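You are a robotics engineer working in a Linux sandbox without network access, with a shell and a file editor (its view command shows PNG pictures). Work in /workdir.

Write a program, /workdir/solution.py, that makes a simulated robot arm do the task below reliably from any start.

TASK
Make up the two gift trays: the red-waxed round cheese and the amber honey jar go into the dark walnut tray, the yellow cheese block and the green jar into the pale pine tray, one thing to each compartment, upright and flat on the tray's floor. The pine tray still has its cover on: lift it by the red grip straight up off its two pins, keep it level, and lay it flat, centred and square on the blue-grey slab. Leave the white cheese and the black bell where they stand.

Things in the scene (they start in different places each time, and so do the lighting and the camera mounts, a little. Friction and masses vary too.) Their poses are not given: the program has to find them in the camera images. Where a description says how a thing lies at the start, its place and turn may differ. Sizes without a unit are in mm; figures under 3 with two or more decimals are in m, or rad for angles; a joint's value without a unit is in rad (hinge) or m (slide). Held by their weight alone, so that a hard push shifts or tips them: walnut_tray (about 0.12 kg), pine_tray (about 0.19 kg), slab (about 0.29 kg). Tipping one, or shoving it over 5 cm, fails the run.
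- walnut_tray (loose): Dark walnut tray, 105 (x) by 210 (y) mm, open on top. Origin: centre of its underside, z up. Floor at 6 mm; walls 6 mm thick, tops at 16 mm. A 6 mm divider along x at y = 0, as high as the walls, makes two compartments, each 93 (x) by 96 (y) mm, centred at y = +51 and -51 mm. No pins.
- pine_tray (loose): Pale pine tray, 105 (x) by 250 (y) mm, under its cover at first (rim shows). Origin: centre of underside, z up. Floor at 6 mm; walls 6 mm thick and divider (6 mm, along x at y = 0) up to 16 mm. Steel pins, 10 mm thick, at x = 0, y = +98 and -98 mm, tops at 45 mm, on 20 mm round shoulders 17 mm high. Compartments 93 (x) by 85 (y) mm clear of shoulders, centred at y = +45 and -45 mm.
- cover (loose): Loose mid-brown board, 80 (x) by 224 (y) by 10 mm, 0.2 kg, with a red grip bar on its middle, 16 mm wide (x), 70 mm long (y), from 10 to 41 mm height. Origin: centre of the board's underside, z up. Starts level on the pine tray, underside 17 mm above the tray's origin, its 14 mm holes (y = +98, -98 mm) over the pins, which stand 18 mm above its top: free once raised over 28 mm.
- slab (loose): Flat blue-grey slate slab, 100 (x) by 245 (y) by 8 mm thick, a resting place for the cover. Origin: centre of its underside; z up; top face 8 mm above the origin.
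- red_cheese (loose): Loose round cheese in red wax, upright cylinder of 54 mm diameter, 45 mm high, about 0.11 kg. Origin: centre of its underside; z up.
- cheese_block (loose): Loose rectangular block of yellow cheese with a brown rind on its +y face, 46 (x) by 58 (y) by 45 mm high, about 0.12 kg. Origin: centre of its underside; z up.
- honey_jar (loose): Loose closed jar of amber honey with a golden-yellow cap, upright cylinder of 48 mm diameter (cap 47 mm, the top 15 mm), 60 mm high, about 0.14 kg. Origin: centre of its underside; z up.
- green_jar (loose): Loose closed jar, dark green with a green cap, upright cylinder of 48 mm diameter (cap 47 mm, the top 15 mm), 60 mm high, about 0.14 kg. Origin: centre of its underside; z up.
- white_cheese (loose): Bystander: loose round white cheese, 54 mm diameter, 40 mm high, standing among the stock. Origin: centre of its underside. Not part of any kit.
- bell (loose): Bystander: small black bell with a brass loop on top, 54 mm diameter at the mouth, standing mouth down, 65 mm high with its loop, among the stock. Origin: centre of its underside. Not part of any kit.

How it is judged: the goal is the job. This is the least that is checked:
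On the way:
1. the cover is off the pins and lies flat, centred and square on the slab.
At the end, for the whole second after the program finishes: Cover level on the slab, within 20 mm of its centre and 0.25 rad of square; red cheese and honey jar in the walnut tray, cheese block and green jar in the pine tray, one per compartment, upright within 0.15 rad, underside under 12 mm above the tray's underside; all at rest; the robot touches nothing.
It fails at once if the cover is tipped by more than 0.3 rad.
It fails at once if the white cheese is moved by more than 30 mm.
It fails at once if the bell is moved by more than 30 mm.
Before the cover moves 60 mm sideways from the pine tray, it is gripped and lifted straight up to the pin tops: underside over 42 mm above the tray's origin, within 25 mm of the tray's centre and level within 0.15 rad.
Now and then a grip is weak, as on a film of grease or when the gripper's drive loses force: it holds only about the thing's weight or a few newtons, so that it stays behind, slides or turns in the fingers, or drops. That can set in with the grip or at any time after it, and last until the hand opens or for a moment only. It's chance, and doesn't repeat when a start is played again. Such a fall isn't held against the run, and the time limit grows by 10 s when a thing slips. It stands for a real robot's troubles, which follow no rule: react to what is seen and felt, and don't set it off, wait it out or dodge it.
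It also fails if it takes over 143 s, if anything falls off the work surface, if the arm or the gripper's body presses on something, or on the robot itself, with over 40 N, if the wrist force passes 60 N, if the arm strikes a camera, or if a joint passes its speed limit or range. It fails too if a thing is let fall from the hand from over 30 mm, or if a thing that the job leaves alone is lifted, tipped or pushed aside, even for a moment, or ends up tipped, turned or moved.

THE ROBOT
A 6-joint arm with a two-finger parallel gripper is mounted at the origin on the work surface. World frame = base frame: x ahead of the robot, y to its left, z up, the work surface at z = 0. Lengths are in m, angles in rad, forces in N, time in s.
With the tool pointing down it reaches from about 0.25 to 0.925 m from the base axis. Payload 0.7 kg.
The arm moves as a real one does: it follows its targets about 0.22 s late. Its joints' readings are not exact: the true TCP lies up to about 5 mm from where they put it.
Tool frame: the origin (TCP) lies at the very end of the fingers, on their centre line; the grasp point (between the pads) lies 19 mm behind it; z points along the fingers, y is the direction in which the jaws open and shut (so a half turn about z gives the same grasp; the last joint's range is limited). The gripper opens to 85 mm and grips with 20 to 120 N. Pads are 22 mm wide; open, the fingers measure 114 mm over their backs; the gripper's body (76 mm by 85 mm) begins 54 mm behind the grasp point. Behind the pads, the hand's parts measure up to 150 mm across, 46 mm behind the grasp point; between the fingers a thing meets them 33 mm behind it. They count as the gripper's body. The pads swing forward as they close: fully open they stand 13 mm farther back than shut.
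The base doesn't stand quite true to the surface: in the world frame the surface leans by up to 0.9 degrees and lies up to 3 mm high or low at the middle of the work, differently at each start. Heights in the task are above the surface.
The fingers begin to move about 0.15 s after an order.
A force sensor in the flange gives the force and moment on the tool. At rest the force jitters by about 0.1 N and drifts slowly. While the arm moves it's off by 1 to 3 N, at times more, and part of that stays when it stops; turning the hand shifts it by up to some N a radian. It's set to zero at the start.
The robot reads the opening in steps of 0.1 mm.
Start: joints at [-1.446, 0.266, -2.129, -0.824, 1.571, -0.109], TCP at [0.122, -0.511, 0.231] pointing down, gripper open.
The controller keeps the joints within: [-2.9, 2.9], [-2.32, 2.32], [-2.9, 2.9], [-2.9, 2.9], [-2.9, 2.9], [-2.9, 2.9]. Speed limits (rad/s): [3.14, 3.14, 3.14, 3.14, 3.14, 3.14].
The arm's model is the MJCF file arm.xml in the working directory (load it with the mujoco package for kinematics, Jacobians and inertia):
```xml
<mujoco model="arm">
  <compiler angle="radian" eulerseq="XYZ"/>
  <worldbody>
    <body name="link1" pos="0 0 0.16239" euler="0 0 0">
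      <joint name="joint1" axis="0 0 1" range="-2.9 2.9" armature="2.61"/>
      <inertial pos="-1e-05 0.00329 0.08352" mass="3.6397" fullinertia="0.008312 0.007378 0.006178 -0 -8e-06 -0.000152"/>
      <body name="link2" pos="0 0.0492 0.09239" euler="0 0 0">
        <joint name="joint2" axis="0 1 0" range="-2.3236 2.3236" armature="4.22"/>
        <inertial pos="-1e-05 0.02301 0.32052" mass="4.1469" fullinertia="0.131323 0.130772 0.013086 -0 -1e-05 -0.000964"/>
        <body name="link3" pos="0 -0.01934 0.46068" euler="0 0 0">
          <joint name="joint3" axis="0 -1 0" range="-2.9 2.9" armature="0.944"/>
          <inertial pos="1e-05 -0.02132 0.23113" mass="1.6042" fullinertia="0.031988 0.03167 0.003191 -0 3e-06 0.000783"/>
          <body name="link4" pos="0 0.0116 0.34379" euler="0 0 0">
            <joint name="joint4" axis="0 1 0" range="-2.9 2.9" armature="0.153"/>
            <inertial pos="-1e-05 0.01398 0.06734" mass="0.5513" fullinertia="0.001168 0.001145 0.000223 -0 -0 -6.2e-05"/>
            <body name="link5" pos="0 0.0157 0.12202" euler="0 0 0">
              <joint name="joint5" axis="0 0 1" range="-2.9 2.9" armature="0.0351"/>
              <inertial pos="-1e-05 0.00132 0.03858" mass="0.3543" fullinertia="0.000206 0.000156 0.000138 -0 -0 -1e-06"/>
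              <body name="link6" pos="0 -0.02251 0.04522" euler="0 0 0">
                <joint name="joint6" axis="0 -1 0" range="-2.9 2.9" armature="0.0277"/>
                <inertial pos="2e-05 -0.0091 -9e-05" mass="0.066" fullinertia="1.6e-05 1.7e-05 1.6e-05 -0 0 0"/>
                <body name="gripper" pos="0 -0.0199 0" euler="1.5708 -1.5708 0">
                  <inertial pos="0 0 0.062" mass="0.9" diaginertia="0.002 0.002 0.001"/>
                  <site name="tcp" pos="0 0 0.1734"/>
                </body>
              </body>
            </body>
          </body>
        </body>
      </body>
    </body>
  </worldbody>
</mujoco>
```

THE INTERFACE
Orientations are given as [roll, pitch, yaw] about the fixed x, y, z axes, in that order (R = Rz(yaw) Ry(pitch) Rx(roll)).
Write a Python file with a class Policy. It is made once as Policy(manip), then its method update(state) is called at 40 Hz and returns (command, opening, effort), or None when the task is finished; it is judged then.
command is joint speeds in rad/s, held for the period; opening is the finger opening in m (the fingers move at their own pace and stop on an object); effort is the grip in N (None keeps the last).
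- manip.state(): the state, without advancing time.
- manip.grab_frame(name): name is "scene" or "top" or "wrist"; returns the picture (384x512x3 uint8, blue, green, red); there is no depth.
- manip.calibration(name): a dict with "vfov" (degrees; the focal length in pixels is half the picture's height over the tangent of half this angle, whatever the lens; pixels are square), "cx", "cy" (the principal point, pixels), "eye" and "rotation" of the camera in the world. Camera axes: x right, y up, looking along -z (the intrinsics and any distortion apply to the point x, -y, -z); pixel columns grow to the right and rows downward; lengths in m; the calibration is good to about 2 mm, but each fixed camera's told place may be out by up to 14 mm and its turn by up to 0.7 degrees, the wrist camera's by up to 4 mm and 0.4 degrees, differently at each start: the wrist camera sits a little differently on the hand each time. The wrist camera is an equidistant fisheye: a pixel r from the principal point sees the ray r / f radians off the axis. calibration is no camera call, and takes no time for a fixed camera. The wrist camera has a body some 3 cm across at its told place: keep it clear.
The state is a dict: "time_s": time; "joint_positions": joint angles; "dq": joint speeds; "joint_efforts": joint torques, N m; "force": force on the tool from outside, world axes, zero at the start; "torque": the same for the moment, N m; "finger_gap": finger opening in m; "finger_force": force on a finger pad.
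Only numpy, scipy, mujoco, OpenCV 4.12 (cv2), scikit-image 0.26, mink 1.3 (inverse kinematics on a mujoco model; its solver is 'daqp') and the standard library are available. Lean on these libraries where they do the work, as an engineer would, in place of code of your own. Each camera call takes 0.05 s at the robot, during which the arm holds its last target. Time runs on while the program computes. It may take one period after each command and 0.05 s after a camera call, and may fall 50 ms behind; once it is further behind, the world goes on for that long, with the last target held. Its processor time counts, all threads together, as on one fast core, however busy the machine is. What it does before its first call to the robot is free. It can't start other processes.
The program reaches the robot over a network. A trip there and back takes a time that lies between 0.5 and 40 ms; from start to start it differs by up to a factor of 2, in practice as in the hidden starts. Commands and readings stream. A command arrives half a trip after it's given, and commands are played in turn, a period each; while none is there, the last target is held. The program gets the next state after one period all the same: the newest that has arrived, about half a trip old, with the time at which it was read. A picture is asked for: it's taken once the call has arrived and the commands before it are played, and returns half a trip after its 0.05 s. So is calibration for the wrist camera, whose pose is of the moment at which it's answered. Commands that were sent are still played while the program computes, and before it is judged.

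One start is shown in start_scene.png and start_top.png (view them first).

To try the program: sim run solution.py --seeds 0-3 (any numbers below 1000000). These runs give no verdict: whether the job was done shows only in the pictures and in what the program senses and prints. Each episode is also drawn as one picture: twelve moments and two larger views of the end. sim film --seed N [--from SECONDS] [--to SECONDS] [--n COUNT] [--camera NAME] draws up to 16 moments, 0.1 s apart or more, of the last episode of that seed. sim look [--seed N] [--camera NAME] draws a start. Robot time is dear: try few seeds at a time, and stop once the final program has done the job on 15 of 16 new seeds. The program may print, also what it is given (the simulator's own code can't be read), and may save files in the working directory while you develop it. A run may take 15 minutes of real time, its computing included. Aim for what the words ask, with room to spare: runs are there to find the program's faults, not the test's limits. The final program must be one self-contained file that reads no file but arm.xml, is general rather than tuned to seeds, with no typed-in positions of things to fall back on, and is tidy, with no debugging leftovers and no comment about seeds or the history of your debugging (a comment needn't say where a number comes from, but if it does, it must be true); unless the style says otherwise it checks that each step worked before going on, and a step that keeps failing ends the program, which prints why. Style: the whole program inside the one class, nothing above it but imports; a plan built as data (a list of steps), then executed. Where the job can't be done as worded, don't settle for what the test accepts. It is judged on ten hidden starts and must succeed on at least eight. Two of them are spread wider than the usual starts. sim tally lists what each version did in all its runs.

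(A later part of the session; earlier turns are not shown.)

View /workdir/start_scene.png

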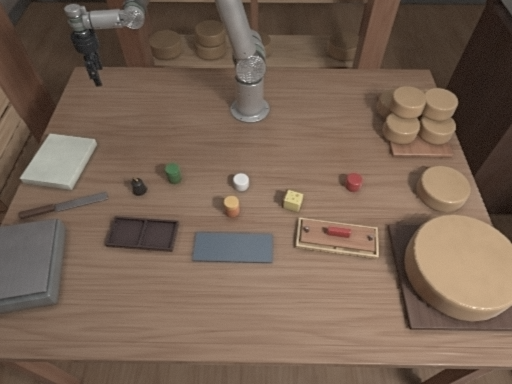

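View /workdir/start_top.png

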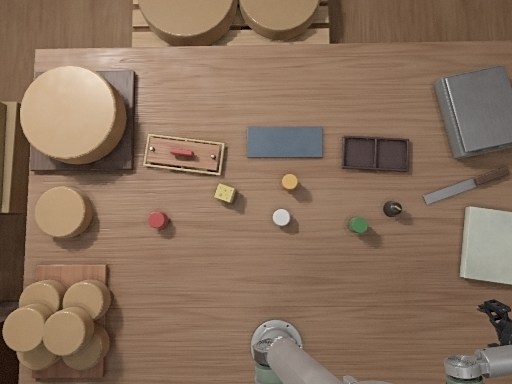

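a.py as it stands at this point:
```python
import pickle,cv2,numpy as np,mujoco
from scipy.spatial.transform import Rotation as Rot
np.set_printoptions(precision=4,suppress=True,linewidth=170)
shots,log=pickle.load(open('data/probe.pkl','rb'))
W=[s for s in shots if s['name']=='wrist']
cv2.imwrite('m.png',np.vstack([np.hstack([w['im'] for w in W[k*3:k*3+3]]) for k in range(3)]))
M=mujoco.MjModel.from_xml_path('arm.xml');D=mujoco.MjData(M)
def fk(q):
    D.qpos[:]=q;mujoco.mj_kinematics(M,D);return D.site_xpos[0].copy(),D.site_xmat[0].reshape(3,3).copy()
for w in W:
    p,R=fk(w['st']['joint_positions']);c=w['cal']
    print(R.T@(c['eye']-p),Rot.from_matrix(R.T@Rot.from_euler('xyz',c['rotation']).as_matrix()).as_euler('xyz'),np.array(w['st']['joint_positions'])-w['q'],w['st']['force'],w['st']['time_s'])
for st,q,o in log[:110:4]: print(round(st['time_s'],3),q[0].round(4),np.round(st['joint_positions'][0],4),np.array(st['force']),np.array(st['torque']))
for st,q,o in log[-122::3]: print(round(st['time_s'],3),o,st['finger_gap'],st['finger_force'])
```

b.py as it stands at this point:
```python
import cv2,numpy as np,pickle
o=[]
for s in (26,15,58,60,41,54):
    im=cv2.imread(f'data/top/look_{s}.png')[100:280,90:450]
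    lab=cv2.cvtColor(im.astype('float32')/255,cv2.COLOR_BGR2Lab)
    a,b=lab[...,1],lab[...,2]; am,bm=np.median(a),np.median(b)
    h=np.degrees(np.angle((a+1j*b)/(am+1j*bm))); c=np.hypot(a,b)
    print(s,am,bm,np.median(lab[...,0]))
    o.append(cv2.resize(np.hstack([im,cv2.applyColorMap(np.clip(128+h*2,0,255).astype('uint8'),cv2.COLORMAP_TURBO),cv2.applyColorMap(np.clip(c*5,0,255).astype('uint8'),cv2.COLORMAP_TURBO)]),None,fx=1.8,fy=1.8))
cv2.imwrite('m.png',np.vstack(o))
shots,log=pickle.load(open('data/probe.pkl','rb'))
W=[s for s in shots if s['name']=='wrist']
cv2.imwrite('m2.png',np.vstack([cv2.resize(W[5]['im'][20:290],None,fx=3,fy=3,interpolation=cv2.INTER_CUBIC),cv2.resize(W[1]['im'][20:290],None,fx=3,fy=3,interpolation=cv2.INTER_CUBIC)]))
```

```bash
cd /workdir; cat > solution.py <<'E'
import itertools
from types import SimpleNamespace

import cv2
import mink
import mujoco
import numpy as np
from scipy.interpolate import CubicSpline
from scipy.ndimage import map_coordinates
from scipy.optimize import least_squares
from scipy.spatial.transform import Rotation
from scipy.special import expit


class Policy:
    """Uncovers the pine tray and fills both gift trays.

    The top camera gives a rough map. The wrist camera measures each thing from straight above
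    before it is taken and again after it is put down. A pose is [x, y, z, yaw] of a thing's
    underside, or of the TCP. Motions are generators that yield one joint-speed command a period.
    """

    PLAN = [
        ("survey",),
        ("measure", "walnut_tray"),
        ("measure", "slab"),
        ("align_camera", "cover"),
        ("put", "cover", "slab"),
        ("measure", "pine_tray"),
        ("put", "cheese_block", "pine_tray"),
        ("put", "green_jar", "pine_tray"),
        ("put", "red_cheese", "walnut_tray"),
        ("put", "honey_jar", "walnut_tray"),
        ("inspect",),
    ]

    # size: footprint (one figure: a diameter) and top: height, both for keeping clear.
    # face, span: footprint and height range of the coloured part, where that is not the whole.
    # hue (degrees), chroma, light: Lab colour ranges relative to the table's wood.
    # hold: TCP height above the underside when gripped; widths: across the thing's x and y.
    # floor, seats: height and y offsets of the places that a receptacle offers.
    THINGS = {
        "walnut_tray": dict(size=(0.105, 0.210), top=0.016, floor=0.006, seats=(-0.051, 0.051),
                            hue=(-110, -12), chroma=(-1, 0.72), light=(-1, 1.25)),
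        "pine_tray": dict(size=(0.105, 0.250), top=0.016, floor=0.006, seats=(-0.045, 0.045),
                          hue=(7, 35), chroma=(0.5, 2.0), light=(-1, 9)),
        "slab": dict(size=(0.100, 0.245), top=0.008, floor=0.008, seats=(0.0,),
                     hue=(110, 270), chroma=(-1, 1.5), light=(0.4, 9)),
        "cover": dict(size=(0.080, 0.224), top=0.041, face=(0.016, 0.070), span=(0.010, 0.041),
                      hold=0.019, widths=(0.016,),
                      hue=(-70, -25), chroma=(0.95, 9), light=(-1, 9)),
        "red_cheese": dict(size=(0.054,), top=0.045, hold=0.016, widths=(0.054,),
                           hue=(-70, -25), chroma=(0.95, 9), light=(-1, 9)),
        "cheese_block": dict(size=(0.046, 0.064), top=0.045, face=(0.046, 0.052),
                             hold=0.016, widths=(0.046, 0.058),
                             hue=(22, 55), chroma=(1.05, 9), light=(0.6, 9)),
        "honey_jar": dict(size=(0.048,), top=0.060, face=(0.047,), hold=0.022, widths=(0.048,),
                          hue=(-18, 23), chroma=(1.4, 9), light=(-1, 9)),
        "green_jar": dict(size=(0.048,), top=0.060, face=(0.047,), hold=0.022, widths=(0.048,),
                          hue=(45, 115), chroma=(0.55, 9), light=(-1, 9)),
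        "white_cheese": dict(size=(0.054,), top=0.040,
                             hue=None, chroma=(-1, 0.5), light=(1.1, 9)),
        "bell": dict(size=(0.054,), top=0.065, face=(0.046,), span=(0.0, 0.030),
                     hue=None, chroma=(-1, 0.75), light=(-1, 0.68)),
    }
    PIN_Y, PIN_RADIUS, PIN_TOP, COVER_SEAT = 0.098, 0.010, 0.045, 0.017

    PERIOD = 0.025
    TRIES = 4
    EFFORT = 45.0
    MAX_GAP = 0.085
    JOINT_SPEED, WRIST_RANGE = 1.9, 2.7
    FREE_SPEED, CARRY_SPEED, NEAR_SPEED, CREEP_SPEED = 0.5, 0.25, 0.12, 0.014
    BUMP_FORCE, TOUCH_FORCE = 14.0, 4.0
    TRAVEL_HEIGHT, HOVER_HEIGHT, CLEARANCE = 0.15, 0.095, 0.022
    MIN_MATCH, MIN_OUTLINE = 0.42, 0.6

    def __init__(self, manip):
        self.model = mujoco.MjModel.from_xml_path("arm.xml")
        self.arm = mink.Configuration(self.model)
        self.tcp_task = mink.FrameTask("tcp", "site", position_cost=1.0, orientation_cost=0.3)
        self.limits = [mink.ConfigurationLimit(self.model)]
        self.things = {}
        for name, spec in self.THINGS.items():
            defaults = dict(name=name, face=spec["size"], span=(0.0, spec["top"]),
                            pose=None, rough=None, offset=None, goal=None)
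            self.things[name] = SimpleNamespace(**{**defaults, **spec})
        self.manip = manip
        self.state = manip.state()
        self.joints = np.array(self.state["joint_positions"], float)
        self.home = self.tcp()
        self.opening = self.MAX_GAP
        self.eye_shift = np.zeros(3)
        self.program = self.execute()

    def update(self, state):
        self.state = state
        speeds = next(self.program, None)
        return None if speeds is None else (speeds, self.opening, self.EFFORT)

    def execute(self):
        for action, *names in self.PLAN:
            try:
                yield from getattr(self, action)(*(self.things[name] for name in names))
            except RuntimeError as reason:
                self.report(f"stopped at '{' '.join([action, *names])}': {reason}")
                return
        self.report("finished: the cover is on the slab and both trays are made up")

    def report(self, text):
        print(f"[{self.state['time_s']:5.1f} s] {text}")

    # ---------------------------------------------------------------- steps of the plan

    def survey(self):
        """Maps everything roughly with the top camera."""
        for _ in range(self.TRIES):
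            view = self.take_view("top")
            missing = []
            for thing in self.things.values():
                if thing.name != "pine_tray":
                    thing.pose = thing.rough = self.search_table(view, thing)
                    if thing.pose is None:
                        missing.append(thing.name)
            if not missing:
                pine = self.things["pine_tray"]
                pine.pose = pine.rough = self.things["cover"].rough.copy()
                return
            yield from self.wait(0.2)
        raise RuntimeError(f"the top camera does not show {', '.join(missing)}")

    def measure(self, thing, yaw=None):
        """Measures a thing with the wrist camera, asking the top camera if it has gone astray."""
        if (yield from self.look_at(thing, yaw)):
            return
        self.report(f"{thing.name} is not seen where it was expected; searching")
        yield from self.travel(self.home)
        yield from self.settle()
        rough = self.search_table(self.take_view("top"), thing)
        if rough is not None:
            thing.pose = self.corrected(rough)
            if (yield from self.look_at(thing, yaw)):
                return
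        raise RuntimeError(f"{thing.name} is not to be found standing upright")

    def align_camera(self, thing):
        """Finds the wrist camera's sideways mounting error from two views half a turn apart."""
        yaws = self.reachable_yaws(thing.pose, thing.pose[3] + np.pi / 2, np.pi)[:2]
        seen = []
        for yaw in yaws:
            yield from self.measure(thing, yaw)
            seen.append(thing.pose[:3].copy())
        shift = self.tool_rotation(yaws[1]).T @ (seen[0] - seen[1]) / 2
        if np.hypot(*shift[:2]) > 0.012:
            raise RuntimeError("two wrist views of the same thing disagree")
        self.eye_shift[:2] = shift[:2]

    def put(self, thing, receptacle):
        """Moves a thing to a free seat, taking it anew until the camera sees it seated."""
        if thing.goal is None:
            taken = [t.goal[1] for t in self.things.values() if t.goal and t.goal[0] is receptacle]
            seat = min((s for s in receptacle.seats if s not in taken), key=lambda s: np.linalg.norm(
                self.seat_pose(receptacle, s)[:2] - thing.pose[:2]))
            thing.goal = (receptacle, seat)
        for attempt in itertools.count():
            yield from self.measure(thing)
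            if self.is_seated(thing):
                return
            if attempt == self.TRIES:
                raise RuntimeError(f"{thing.name} is not in place after {attempt} tries")
            trouble = yield from self.transfer(thing)
            if trouble:
                self.report(f"{thing.name}: {trouble}")

    def inspect(self):
        """Checks every placed thing once more, mends what is amiss and draws back."""
        placed = [t for t in self.things.values() if t.goal]
        while placed:
            here = self.tcp()
            thing = min(placed, key=lambda t: np.linalg.norm(t.pose[:2] - here[:2]))
            placed = [t for t in placed if t is not thing]
            yield from self.put(thing, thing.goal[0])
        yield from self.settle()

    # ---------------------------------------------------------------- handling

    def seat_pose(self, receptacle, seat):
        return np.r_[self.to_world(receptacle.pose, [0, seat, receptacle.floor]), receptacle.pose[3]]

    def is_seated(self, thing):
        seat = self.seat_pose(*thing.goal)
        error = self.to_local(seat, thing.pose[:3])
        turn = self.wrap(thing.pose[3] - seat[3], np.pi)
        if thing.name == "cover":
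            seated = np.hypot(*error[:2]) < 0.009 and abs(turn) < 0.1
        else:
            seated = np.abs(error[:2]).max() < 0.011
        seated = seated and abs(error[2]) < 0.009
        if seated:
            self.report(f"{thing.name} is in place: off by {np.round(error * 1000, 1)} mm")
        return seated

    def transfer(self, thing):
        """One try at pick, carry and set down. Returns what went wrong, or None."""
        start = thing.pose.copy()
        yaw, width = self.choose_grip(thing, start)
        grasp = np.r_[start[:2], start[2] + thing.hold, yaw]
        self.opening = min(self.MAX_GAP, width + 0.026)
        yield from self.move([self.at_height(grasp, self.above(grasp, self.HOVER_HEIGHT))], self.FREE_SPEED)
        yield from self.settle()
        if (yield from self.move([grasp], self.NEAR_SPEED, self.force_guard(self.BUMP_FORCE))):
            yield from self.withdraw()
            return "the fingers met something on the way down"
        yield from self.settle()
        yield from self.set_opening(0.0)
        gap = self.state["finger_gap"]
        if min(abs(gap - w) for w in thing.widths) > 0.004:
            yield from self.release(gap)
            return f"bad grip, {gap * 1000:.0f} mm wide"
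        if self.state["finger_force"] < self.EFFORT / 4:
            yield from self.release(gap)
            return "weak grip"
        as_gripped = self.picture_in_hand(thing)

        goal = self.choose_release(thing, grasp, gap)
        route = self.plan_route(thing, grasp, goal)
        trouble = None
        for leg, speed, spot in (([route[0]], self.NEAR_SPEED, grasp), (route[1:], self.CARRY_SPEED, goal)):
            yield from self.move(leg, speed, lambda: self.state["finger_gap"] < gap / 2)
            yield from self.settle()
            if self.state["finger_gap"] < gap / 2:
                thing.pose = np.r_[self.tcp()[:2], start[2:]]
                self.opening = self.MAX_GAP
                return "slipped out of the fingers"
            if self.has_shifted(thing, gap, as_gripped):
                trouble = "slid in the fingers and was set down"
                break
        if (yield from self.set_down(thing, spot, unsure=trouble is not None)) is False:
            trouble = trouble or "no contact was felt when it was set down"
        yield from self.release(gap)
        thing.pose = np.r_[spot[:2], spot[2] - thing.hold, start[3] + spot[3] - yaw]
        return trouble

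    def has_shifted(self, thing, gap, as_gripped):
        now = self.picture_in_hand(thing)
        overlap = np.minimum(now, as_gripped).sum() / (np.maximum(now, as_gripped).sum() + 1)
        return overlap < 0.8 or abs(self.state["finger_gap"] - gap) > 0.002

    def set_down(self, thing, spot, unsure):
        """Lowers the held thing until it touches. One that has slid may touch much sooner."""
        margin = thing.top - thing.hold if unsure else 0.006
        height = min(spot[2] + margin, self.tcp()[2])
        yield from self.move([self.at_height(spot, height)], self.NEAR_SPEED,
                             self.force_guard(self.BUMP_FORCE / 2))
        yield from self.settle()
        return (yield from self.move([self.at_height(spot, spot[2] - 0.006)], self.CREEP_SPEED,
                                     self.force_guard(self.TOUCH_FORCE)))

    def release(self, gap):
        yield from self.set_opening(min(self.MAX_GAP, gap + 0.020))
        yield from self.withdraw()

    def withdraw(self):
        here = self.tcp()
        yield from self.move([self.at_height(here, self.above(here, self.HOVER_HEIGHT))], 2 * self.NEAR_SPEED)

    def set_opening(self, opening):
        """Orders the fingers and waits until they have stopped."""
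        self.opening = opening
        yield from self.wait(0.3)
        for _ in range(20):
            before = self.state["finger_gap"]
            yield from self.wait(0.1)
            if abs(self.state["finger_gap"] - before) < 0.0003:
                return

    # ---------------------------------------------------------------- keeping clear

    def obstacles(self, moved):
        """Everything but the moved thing, as (pose, footprint, height of the top)."""
        found = [(t.pose, t.size, t.pose[2] + t.top) for t in self.things.values() if t is not moved]
        pine = self.things["pine_tray"].pose
        for y in (-self.PIN_Y, self.PIN_Y):
            pin = np.r_[self.to_world(pine, [0, y, 0]), 0]
            found.append((pin, (2 * self.PIN_RADIUS,), pin[2] + self.PIN_TOP))
        return found

    def distance(self, pose, footprint, points):
        """Signed horizontal distance of points from a disc or rectangle."""
        local = np.abs((points[..., :2] - pose[:2]) @ self.turn(pose[3])[:2, :2])
        if len(footprint) == 1:
            return np.linalg.norm(local, axis=-1) - footprint[0] / 2
        beyond = local - np.array(footprint) / 2
        return np.linalg.norm(np.maximum(beyond, 0), axis=-1) + np.minimum(beyond.max(-1), 0)

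    def finger_room(self, thing, hand, width):
        """Room around the opened fingers at a hand pose, capped where it is ample."""
        corners = [(x, side * (width / 2 + y), 0) for x in (-0.015, 0.015) for side in (-1, 1)
                   for y in (0.0, 0.020, 0.040)]
        points = self.to_world(hand, corners)
        return min([0.025] + [self.distance(pose, footprint, points).min()
                              for pose, footprint, top in self.obstacles(thing) if top > hand[2] - 0.003])

    def choose_grip(self, thing, pose):
        """The hand's yaw and the gripped width that leave the fingers most room."""
        if len(thing.size) == 1:
            options = [(yaw, thing.widths[0]) for yaw in self.reachable_yaws(pose, 0.0, np.pi / 18)]
        else:
            options = [(yaw, width) for across, width in zip((np.pi / 2, 0.0), thing.widths)
                       for yaw in self.reachable_yaws(pose, pose[3] + across, np.pi)]
        now = self.tcp()[3]
        return max(options, key=lambda o: self.finger_room(
            thing, np.r_[pose[:2], pose[2] + thing.hold, o[0]], o[1]) - 0.002 * abs(o[0] - now))

    def choose_release(self, thing, grasp, gap):
        """The hand pose that puts the held thing square on its seat with most room for the fingers."""
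        seat = self.seat_pose(*thing.goal)
        step = np.pi if thing.name == "cover" else np.pi / 2
        hands = [np.r_[seat[:2], seat[2] + thing.hold, yaw]
                 for yaw in self.reachable_yaws(seat, seat[3] + np.pi / 2, step)]
        return max(hands, key=lambda h: self.finger_room(thing, h, gap) - 0.002 * abs(h[3] - grasp[3]))

    def plan_route(self, thing, start, goal):
        """A level curve that passes over other things as little as it can, and clears those it nears."""
        u = np.linspace(0, 1, 30)[:, None]
        line = start + u * (goal - start)
        chord = goal[:2] - start[:2]
        across = np.array([-chord[1], chord[0], 0, 0]) / (np.linalg.norm(chord) + 1e-9)
        bends = np.linspace(-1, 1, 9) * min(0.28, np.linalg.norm(chord))
        routes = np.array([line + 3 * u * (1 - u) * ((1 - u) * a + u * b) * across
                           for a in bends for b in bends])
        radius = thing.size[0] / 2 + 0.012
        along = np.linspace(-1, 1, 5) * (thing.size[-1] - thing.size[0]) / 2
        heading = routes[..., 3] - start[3] + thing.pose[3]
        axis = np.stack([-np.sin(heading), np.cos(heading)], -1)
        discs = routes[..., None, :2] + along[:, None] * axis[..., None, :]

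        reach = np.linalg.norm(routes[..., :2], axis=-1)
        farthest = max(np.linalg.norm(start[:2]), np.linalg.norm(goal[:2]))
        risk = 40 * np.maximum(reach - farthest - 0.03, 0) + 200 * np.maximum(0.3 - reach, 0)
        heights = np.full(len(routes), max(start[2], goal[2]) - thing.hold)
        for pose, footprint, top in self.obstacles(thing):
            room = self.distance(pose, footprint, discs).min(-1) - radius
            risk += 200 * (top - pose[2]) * np.clip(0.5 - room / 0.03, 0, 1)
            heights = np.where(room.min(-1) < 0.04, np.maximum(heights, top), heights)
        lengths = np.linalg.norm(np.diff(routes[..., :2], axis=1), axis=-1)
        best = np.argmin((lengths * (1 + risk[:, 1:])).sum(1))
        return [self.at_height(p, heights[best] + self.CLEARANCE + thing.hold) for p in routes[best]]

    # ---------------------------------------------------------------- seeing

    def look_at(self, thing, yaw=None):
        """Brings the wrist camera straight over a thing and updates its pose. False if not seen."""
        is_receptacle = hasattr(thing, "seats")
        for _ in range(3):
            if yaw is not None:
                facing = yaw
            elif is_receptacle:
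                facing = min(self.reachable_yaws(thing.pose, thing.pose[3], np.pi), key=abs)
            else:
                facing, _ = self.choose_grip(thing, thing.pose)
            hand = np.r_[thing.pose[:2], self.above(thing.pose, self.TRAVEL_HEIGHT), facing]
            hand[:2] -= (self.tool_rotation(facing) @ self.eye_on_hand)[:2]
            self.opening = self.MAX_GAP
            yield from self.travel(hand)
            yield from self.settle()
            view = self.take_view("wrist")
            guess = self.search(view, thing, thing.pose, (0.16, 0.2) if is_receptacle else (0.15, 0.15), 0.002)
            if guess is None:
                return False
            pose, outline = self.fit_outline(view, thing, guess)
            centred = np.linalg.norm(pose[:2] - view.eye[:2]) < 0.035
            if outline >= self.MIN_OUTLINE and centred:
                self.record(thing, pose)
                return True
            thing.pose = guess
        return False

    def record(self, thing, pose):
        """Stores a measured pose and moves the things not yet measured by the map's error nearby."""
        thing.pose = pose
        if thing.offset is None:
            thing.offset = pose[:3] - thing.rough[:3] - [0, 0, self.COVER_SEAT * (thing.name == "cover")]
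        for other in self.things.values():
            if other.offset is None:
                other.pose = self.corrected(other.rough)

    def corrected(self, rough):
        """A top-camera pose, corrected by the errors found at the measured things around it."""
        known = [t for t in self.things.values() if t.offset is not None]
        if not known:
            return rough
        weights = [1 / (np.sum((t.rough[:2] - rough[:2]) ** 2) + 1e-3) for t in known]
        return rough + np.r_[np.average([t.offset for t in known], axis=0, weights=weights), 0]

    def above(self, pose, height):
        """World z at a height over the surface under a pose."""
        return self.corrected(np.r_[pose[:2], 0, 0])[2] + height

    def take_view(self, camera):
        picture = self.manip.grab_frame(camera)
        told = self.manip.calibration(camera)
        eye = np.array(told["eye"], float)
        if camera == "wrist":
            eye += self.tool_rotation(self.tcp()[3]) @ self.eye_shift
        lab = cv2.cvtColor(picture.astype(np.float32) / 255, cv2.COLOR_BGR2Lab)
        wood = np.median(lab[20:280:3, 80:-80:3], axis=(0, 1))
        smooth = cv2.GaussianBlur(lab, (0, 0), 0.8)
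        tint = (smooth[..., 1] + 1j * smooth[..., 2]) / complex(wood[1], wood[2])
        return SimpleNamespace(
            lab=lab, hue=np.degrees(np.angle(tint)), chroma=np.abs(tint), light=smooth[..., 0] / wood[0],
            eye=eye, axes=Rotation.from_euler("xyz", told["rotation"]).as_matrix() * [1, -1, -1],
            focal=picture.shape[0] / 2 / np.tan(np.radians(told["vfov"]) / 2),
            centre=np.array([told["cx"], told["cy"]]), fisheye=camera == "wrist")

    @staticmethod
    def project(view, points):
        ray = (points - view.eye) @ view.axes
        if view.fisheye:
            side = np.linalg.norm(ray[..., :2], axis=-1, keepdims=True) + 1e-12
            return view.centre + view.focal * ray[..., :2] / side * np.arctan2(side, ray[..., 2:])
        return view.centre + view.focal * ray[..., :2] / ray[..., 2:]

    @staticmethod
    def likeness(view, thing):
        """How well each pixel's colour suits a thing, from 0 to 1."""
        def within(value, bounds, softness):
            return expit((value - bounds[0]) / softness) * expit((bounds[1] - value) / softness)

        like = within(view.chroma, thing.chroma, 0.05) * within(view.light, thing.light, 0.04)
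        if thing.hue:
            middle = np.mean(thing.hue)
            like *= within((view.hue - middle + 180) % 360 - 180 + middle, thing.hue, 1.5)
        return like.astype(np.float32)

    def picture_in_hand(self, thing):
        """The thing's colour mask in the part of the wrist picture that shows the space between the pads."""
        view = self.take_view("wrist")
        hand = self.tcp()
        top = hand[:3] + [0, 0, thing.top - thing.hold]
        column, row = np.round(self.project(view, top)).astype(int)
        return self.likeness(view, thing)[max(row - 80, 0):row + 80, column - 90:column + 90]

    def search_table(self, view, thing):
        """Searches the table in front of the robot, as far as the arm reaches."""
        return self.search(view, thing, np.array([0.55, 0.0, 0.0]), (0.33, 0.66), 0.003)

    def search(self, view, thing, around, extent, cell):
        """Matches the coloured face against a bird's-eye map of the picture. Returns a pose or None."""
        xs, ys = (around[i] + np.arange(-extent[i], extent[i], cell) for i in (0, 1))
        level = around[2] + 0.2 * thing.span[0] + 0.8 * thing.span[1]
        grid = np.stack(np.broadcast_arrays(xs[:, None], ys, level), -1)
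        pixels = self.project(view, grid).astype(np.float32)
        ground = cv2.remap(self.likeness(view, thing), pixels, None, cv2.INTER_LINEAR)
        half = int((np.linalg.norm(thing.face) / 2 + 0.015) / cell)
        patch = np.moveaxis(np.mgrid[-half:half + 1, -half:half + 1], 0, -1) * cell
        best, best_pose = self.MIN_MATCH, None
        for yaw in np.arange(-np.pi / 2, np.pi / 2, np.pi / 30) if len(thing.face) == 2 else [0.0]:
            outside = self.distance(np.r_[0, 0, 0, yaw], thing.face, patch)
            face, ring = outside < 0, (outside > 0.003) & (outside < 0.015)
            match = cv2.filter2D(ground, -1, face / face.sum() - ring / ring.sum())
            i, j = np.unravel_index(match.argmax(), match.shape)
            if match[i, j] > best:
                best, best_pose = match[i, j], np.array([xs[i], ys[j], around[2], yaw])
        return best_pose

    def silhouette(self, view, thing, pose):
        """Evenly spaced points on the outline of the coloured part, in the thing's frame."""
        if len(thing.face) == 1:
            angles = np.linspace(0, 2 * np.pi, 48, endpoint=False)
            rim = np.c_[np.cos(angles), np.sin(angles)] * thing.face[0] / 2
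        else:
            rim = np.array(list(itertools.product((-0.5, 0.5), repeat=2))) * thing.face
        corners = np.array([(x, y, z) for x, y in rim for z in thing.span])
        rays = self.to_world(pose, corners) - view.eye
        flat = (rays[:, :2] / -rays[:, 2:]).astype(np.float32)
        loop = cv2.convexHull(flat, returnPoints=False).ravel()
        loop = np.r_[loop, loop[0]]
        arc = np.r_[0, np.cumsum(np.linalg.norm(np.diff(flat[loop], axis=0), axis=1))]
        stations = np.linspace(0, arc[-1], 100, endpoint=False)
        return np.column_stack([np.interp(stations, arc, corners[loop, i]) for i in range(3)])

    def fit_outline(self, view, thing, guess):
        """Fits the silhouette to the picture's edges. Returns the pose and the share of it that fits."""
        like = self.likeness(view, thing)
        pose = guess.copy()
        for reach in (14, 8, 4, 3):
            points = self.silhouette(view, thing, pose)
            pixels = self.project(view, self.to_world(pose, points))
            tangent = np.roll(pixels, -1, 0) - np.roll(pixels, 1, 0)
            normal = tangent[:, ::-1] * [1, -1] / np.linalg.norm(tangent, axis=1, keepdims=True)
            normal *= np.sign(np.sum(normal * (pixels - pixels.mean(0))))
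            steps = np.arange(-reach, reach + 0.1, 0.25)

            def sample(image, shift):
                at = pixels[:, None] + (steps + shift)[:, None] * normal[:, None]
                return map_coordinates(image, [at[..., 1], at[..., 0]], order=1, mode="nearest")

            contrast = np.linalg.norm([sample(c, 1) - sample(c, -1) for c in np.moveaxis(view.lab, -1, 0)], axis=0)
            strength = contrast * np.maximum(sample(like, -4) - sample(like, 4), 0)
            edges = pixels + steps[strength.argmax(1), None] * normal
            found = strength.max(1) > 2

            def misfit(trial):
                gaps = np.sum((self.project(view, self.to_world(trial, points)) - edges) * normal, axis=1)
                return np.r_[gaps * found, (trial - guess) * [5, 5, 20, 1]]

            result = least_squares(misfit, pose, loss="soft_l1", x_scale=[1e-3, 1e-3, 3e-3, 0.02], max_nfev=12)
            pose = result.x
        return pose, np.mean(found & (np.abs(result.fun[:len(found)]) < 1.5))

    # ---------------------------------------------------------------- moving

    def tcp(self, joints=None):
        """Pose of the hand at the given joint angles, by default the commanded ones."""
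        self.arm.update(self.joints if joints is None else np.array(joints))
        frame = self.arm.get_transform_frame_to_world("tcp", "site").as_matrix()
        return np.r_[frame[:3, 3], self.yaw_near(np.arctan2(frame[1, 0], frame[0, 0]), frame[:2, 3])]

    def yaw_near(self, yaw, place):
        """The same heading, counted from the direction in which the arm points."""
        bearing = np.arctan2(place[1], place[0]) - np.arcsin(0.055 / np.linalg.norm(place[:2]))
        return bearing + self.wrap(yaw - bearing, 2 * np.pi)

    def reachable_yaws(self, place, yaw, step):
        """The hand yaws, whole steps from a given one, that the last joint allows; nearest first."""
        middle = self.yaw_near(np.arctan2(place[1], place[0]), place)
        yaws = [self.yaw_near(yaw + k * step, place) for k in range(round(2 * np.pi / step))]
        now = self.tcp()[3]
        return sorted((y for y in yaws if abs(y - middle) < self.WRIST_RANGE - 0.15), key=lambda y: abs(y - now))

    def solve_ik(self, pose, seed):
        self.arm.update(seed)
        self.tcp_task.set_target(mink.SE3.from_rotation_and_translation(
            mink.SO3.from_matrix(self.tool_rotation(pose[3])), pose[:3]))
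        for _ in range(20):
            self.arm.integrate_inplace(
                mink.solve_ik(self.arm, [self.tcp_task], 1.0, "daqp", damping=1e-6, limits=self.limits), 1.0)
            if np.linalg.norm(self.tcp_task.compute_error(self.arm)) < 1e-4:
                return self.arm.q
        raise RuntimeError(f"the pose {np.round(pose, 3)} is out of reach")

    def travel(self, pose):
        """Moves the empty hand above everything, swinging about the base."""
        here = self.tcp()
        if here[2] < self.above(here, self.HOVER_HEIGHT) - 0.005:
            yield from self.withdraw()
            here = self.tcp()
        ends = [np.r_[np.hypot(*p[:2]), np.arctan2(p[1], p[0]), p[2:]] for p in (here, pose)]
        path = [np.r_[r * np.cos(a), r * np.sin(a), z, yaw] for r, a, z, yaw in np.linspace(*ends, 12)[1:]]
        yield from self.move(path, self.FREE_SPEED)

    def move(self, path, speed, stop=None):
        """Moves the TCP through poses. Halts and returns True as soon as stop() holds."""
        poses, knots = [self.tcp()], [self.joints]
        for pose in path:
            change = np.abs(pose - poses[-1])
            pieces = int(max(np.linalg.norm(change[:3]) / 0.03, change[3] / 0.3)) + 1
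            for between in np.linspace(poses[-1], pose, pieces + 1)[1:]:
                poses.append(between)
                knots.append(self.solve_ik(between, knots[-1]))
        spans = np.maximum(np.linalg.norm(np.diff(poses, axis=0)[:, :3], axis=1) / speed,
                           np.abs(np.diff(knots, axis=0)).max(1) / self.JOINT_SPEED) + 1e-4
        curve = CubicSpline(np.r_[0, np.cumsum(spans)], knots)
        ramp = np.hanning(int((0.15 + 0.7 * speed) / self.PERIOD) + 2)
        pace = np.convolve(np.ones(int(spans.sum() / self.PERIOD) + 1), ramp)
        for joints in curve(np.cumsum(pace) / pace.sum() * spans.sum()):
            if stop and stop():
                yield from self.halt()
                return True
            yield self.command(joints)
        if stop:
            for _ in range(round(0.2 / self.PERIOD)):
                if stop():
                    yield from self.halt()
                    return True
                yield self.command(self.joints)
        return False

    def halt(self):
        """Takes the target back to where the arm is now, as the arm would otherwise run on to it."""
        reached = np.array(self.state["joint_positions"])
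        count = int(np.abs(reached - self.joints).max() / (self.JOINT_SPEED / 2 * self.PERIOD)) + 1
        for joints in np.linspace(self.joints, reached, count + 1)[1:]:
            yield self.command(joints)

    def force_guard(self, limit):
        """A test for an upward force that has grown by the limit since now."""
        base = self.state["force"][2]
        return lambda: self.state["force"][2] - base > limit

    def command(self, joints):
        speeds = (joints - self.joints) / self.PERIOD
        self.joints = joints
        return speeds

    def wait(self, seconds):
        for _ in range(round(seconds / self.PERIOD)):
            yield self.command(self.joints)

    def settle(self):
        """Waits until the arm has caught up with its target and stands still."""
        for _ in range(round(1.0 / self.PERIOD)):
            yield self.command(self.joints)
            lag = np.abs(self.state["joint_positions"] - self.joints).max()
            if lag < 0.003 and np.abs(self.state["dq"]).max() < 0.015:
                return

    # ---------------------------------------------------------------- geometry

    @staticmethod
    def wrap(angle, period):
        return (angle + period / 2) % period - period / 2

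    @staticmethod
    def at_height(pose, z):
        return np.r_[pose[:2], z, pose[3]]

    @staticmethod
    def turn(yaw):
        c, s = np.cos(yaw), np.sin(yaw)
        return np.array([[c, -s, 0], [s, c, 0], [0, 0, 1]])

    def tool_rotation(self, yaw):
        return self.turn(yaw) * [1, -1, -1]

    def to_world(self, pose, points):
        return np.asarray(points) @ self.turn(pose[3]).T + pose[:3]

    def to_local(self, pose, points):
        return (points - pose[:3]) @ self.turn(pose[3])
E
python3 - <<'E'
s=open('solution.py').read()
s=s.replace("""        self.eye_shift = np.zeros(3)
""","""        eye = manip.calibration("wrist")["eye"]
        self.eye_on_hand = (eye - self.home[:3]) @ self.tool_rotation(self.home[3])
        self.eye_shift = np.zeros(3)
""")
open('solution.py','w').write(s)
E
cat > off.py <<'E'
import cv2,numpy as np,pickle,time,sys
from solution import Policy
np.set_printoptions(precision=4,suppress=True,linewidth=200)
shots,log=pickle.load(open('data/probe.pkl','rb'))
class M:
    cur=shots[2]
    def state(s): return shots[0]['st']
    def grab_frame(s,n): return s.cur['im']
    def calibration(s,n): return s.cur['cal']
m=M();P=Policy(m)
def score(v,t):
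    lo,hi=0.,1.
    P.MIN_MATCH=0.05; p=P.search_table(v,t)
    return p
E
cat > t1.py <<'E'
from off import *
import inspect,textwrap,solution
src=textwrap.dedent(inspect.getsource(Policy.search)).replace("return best_pose","self.last=best;return best_pose")
ns=dict(vars(solution));exec(src,ns);Policy.search=ns['search']
P.MIN_MATCH=0.05
out=[];S={};C={}
for s in range(1,73):
    im=cv2.imread(f'data/top/look_{s}.png'); m.cur=dict(im=im.copy(),cal=shots[0]['cal'])
    t0=time.process_time();v=P.take_view('top')
    for t in P.things.values():
        if t.name=='pine_tray':continue
        p=P.search_table(v,t); S.setdefault(t.name,[]).append((round(float(P.last),2),s))
        px=P.project(v,P.to_world(p,P.silhouette(v,t,p)))
        c=px.mean(0).round().astype(int); sl=np.s_[c[1]-1:c[1]+2,c[0]-2:c[0]+3]
        C.setdefault(t.name,[]).append([np.median(x[sl]) for x in (v.hue%360 if t.name=='slab' else v.hue,v.chroma,v.light)])
        cv2.polylines(im,[px.round().astype('int32')],True,(255,255,0),1); cv2.putText(im,t.name[:2],tuple(c+[8,-8]),0,.4,(255,255,255))
    out.append(im[100:280,70:470])
print(time.process_time()-t0)
for k in S: print(k,sorted(S[k])[:5],np.median([a for a,b in S[k]]),'\n   ',np.percentile(C[k],[0,50,100],axis=0).T.round(2).tolist())
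cv2.imwrite('m.png',np.vstack([np.hstack(out[k*6:k*6+6]) for k in range(12)]))
E
python3 t1.py
```

View /workdir/m.png

```text
2.327152761000008
walnut_tray [(0.72, 15), (0.88, 54), (0.89, 11), (0.89, 20), (0.89, 23)] 0.93 
    [[-46.01, -36.01, -19.13], [0.19, 0.33, 0.51], [0.4, 0.6, 0.86]]
slab [(0.81, 41), (0.83, 15), (0.83, 58), (0.84, 26), (0.85, 9)] 0.89 
    [[181.16, 192.96, 207.69], [0.1, 0.4, 0.55], [0.82, 0.95, 1.24]]
cover [(0.73, 33), (0.75, 18), (0.8, 31), (0.8, 50), (0.8, 55)] 0.89 
    [[-44.52, -36.98, -30.71], [1.55, 1.93, 2.33], [0.7, 0.91, 1.21]]
red_cheese [(0.83, 53), (0.84, 1), (0.86, 28), (0.86, 65), (0.87, 3)] 0.95 
    [[-47.6, -40.79, -34.75], [1.49, 2.14, 2.69], [0.77, 0.95, 1.28]]
cheese_block [(0.43, 18), (0.49, 52), (0.5, 50), (0.62, 33), (0.65, 58)] 0.86 
    [[23.12, 29.01, 34.53], [1.58, 1.85, 2.11], [1.26, 1.46, 1.67]]
honey_jar [(0.62, 26), (0.62, 58), (0.63, 54), (0.7, 11), (0.76, 24)] 0.88 
    [[6.97, 14.39, 20.19], [1.52, 1.94, 2.23], [1.09, 1.35, 1.58]]
green_jar [(0.76, 67), (0.83, 37), (0.84, 51), (0.89, 30), (0.91, 1)] 0.95 
    [[68.98, 74.98, 81.39], [1.16, 1.69, 2.09], [0.91, 1.04, 1.28]]
white_cheese [(0.86, 9), (0.87, 11), (0.87, 23), (0.88, 4), (0.88, 15)] 0.91 
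    [[-42.11, 28.27, 72.07], [0.02, 0.09, 0.14], [1.4, 1.54, 1.77]]
bell [(0.58, 10), (0.58, 40), (0.59, 6), (0.59, 54), (0.6, 46)] 0.72 
    [[-3.37, 6.0, 18.9], [0.24, 0.39, 0.67], [0.29, 0.53, 0.87]]
```

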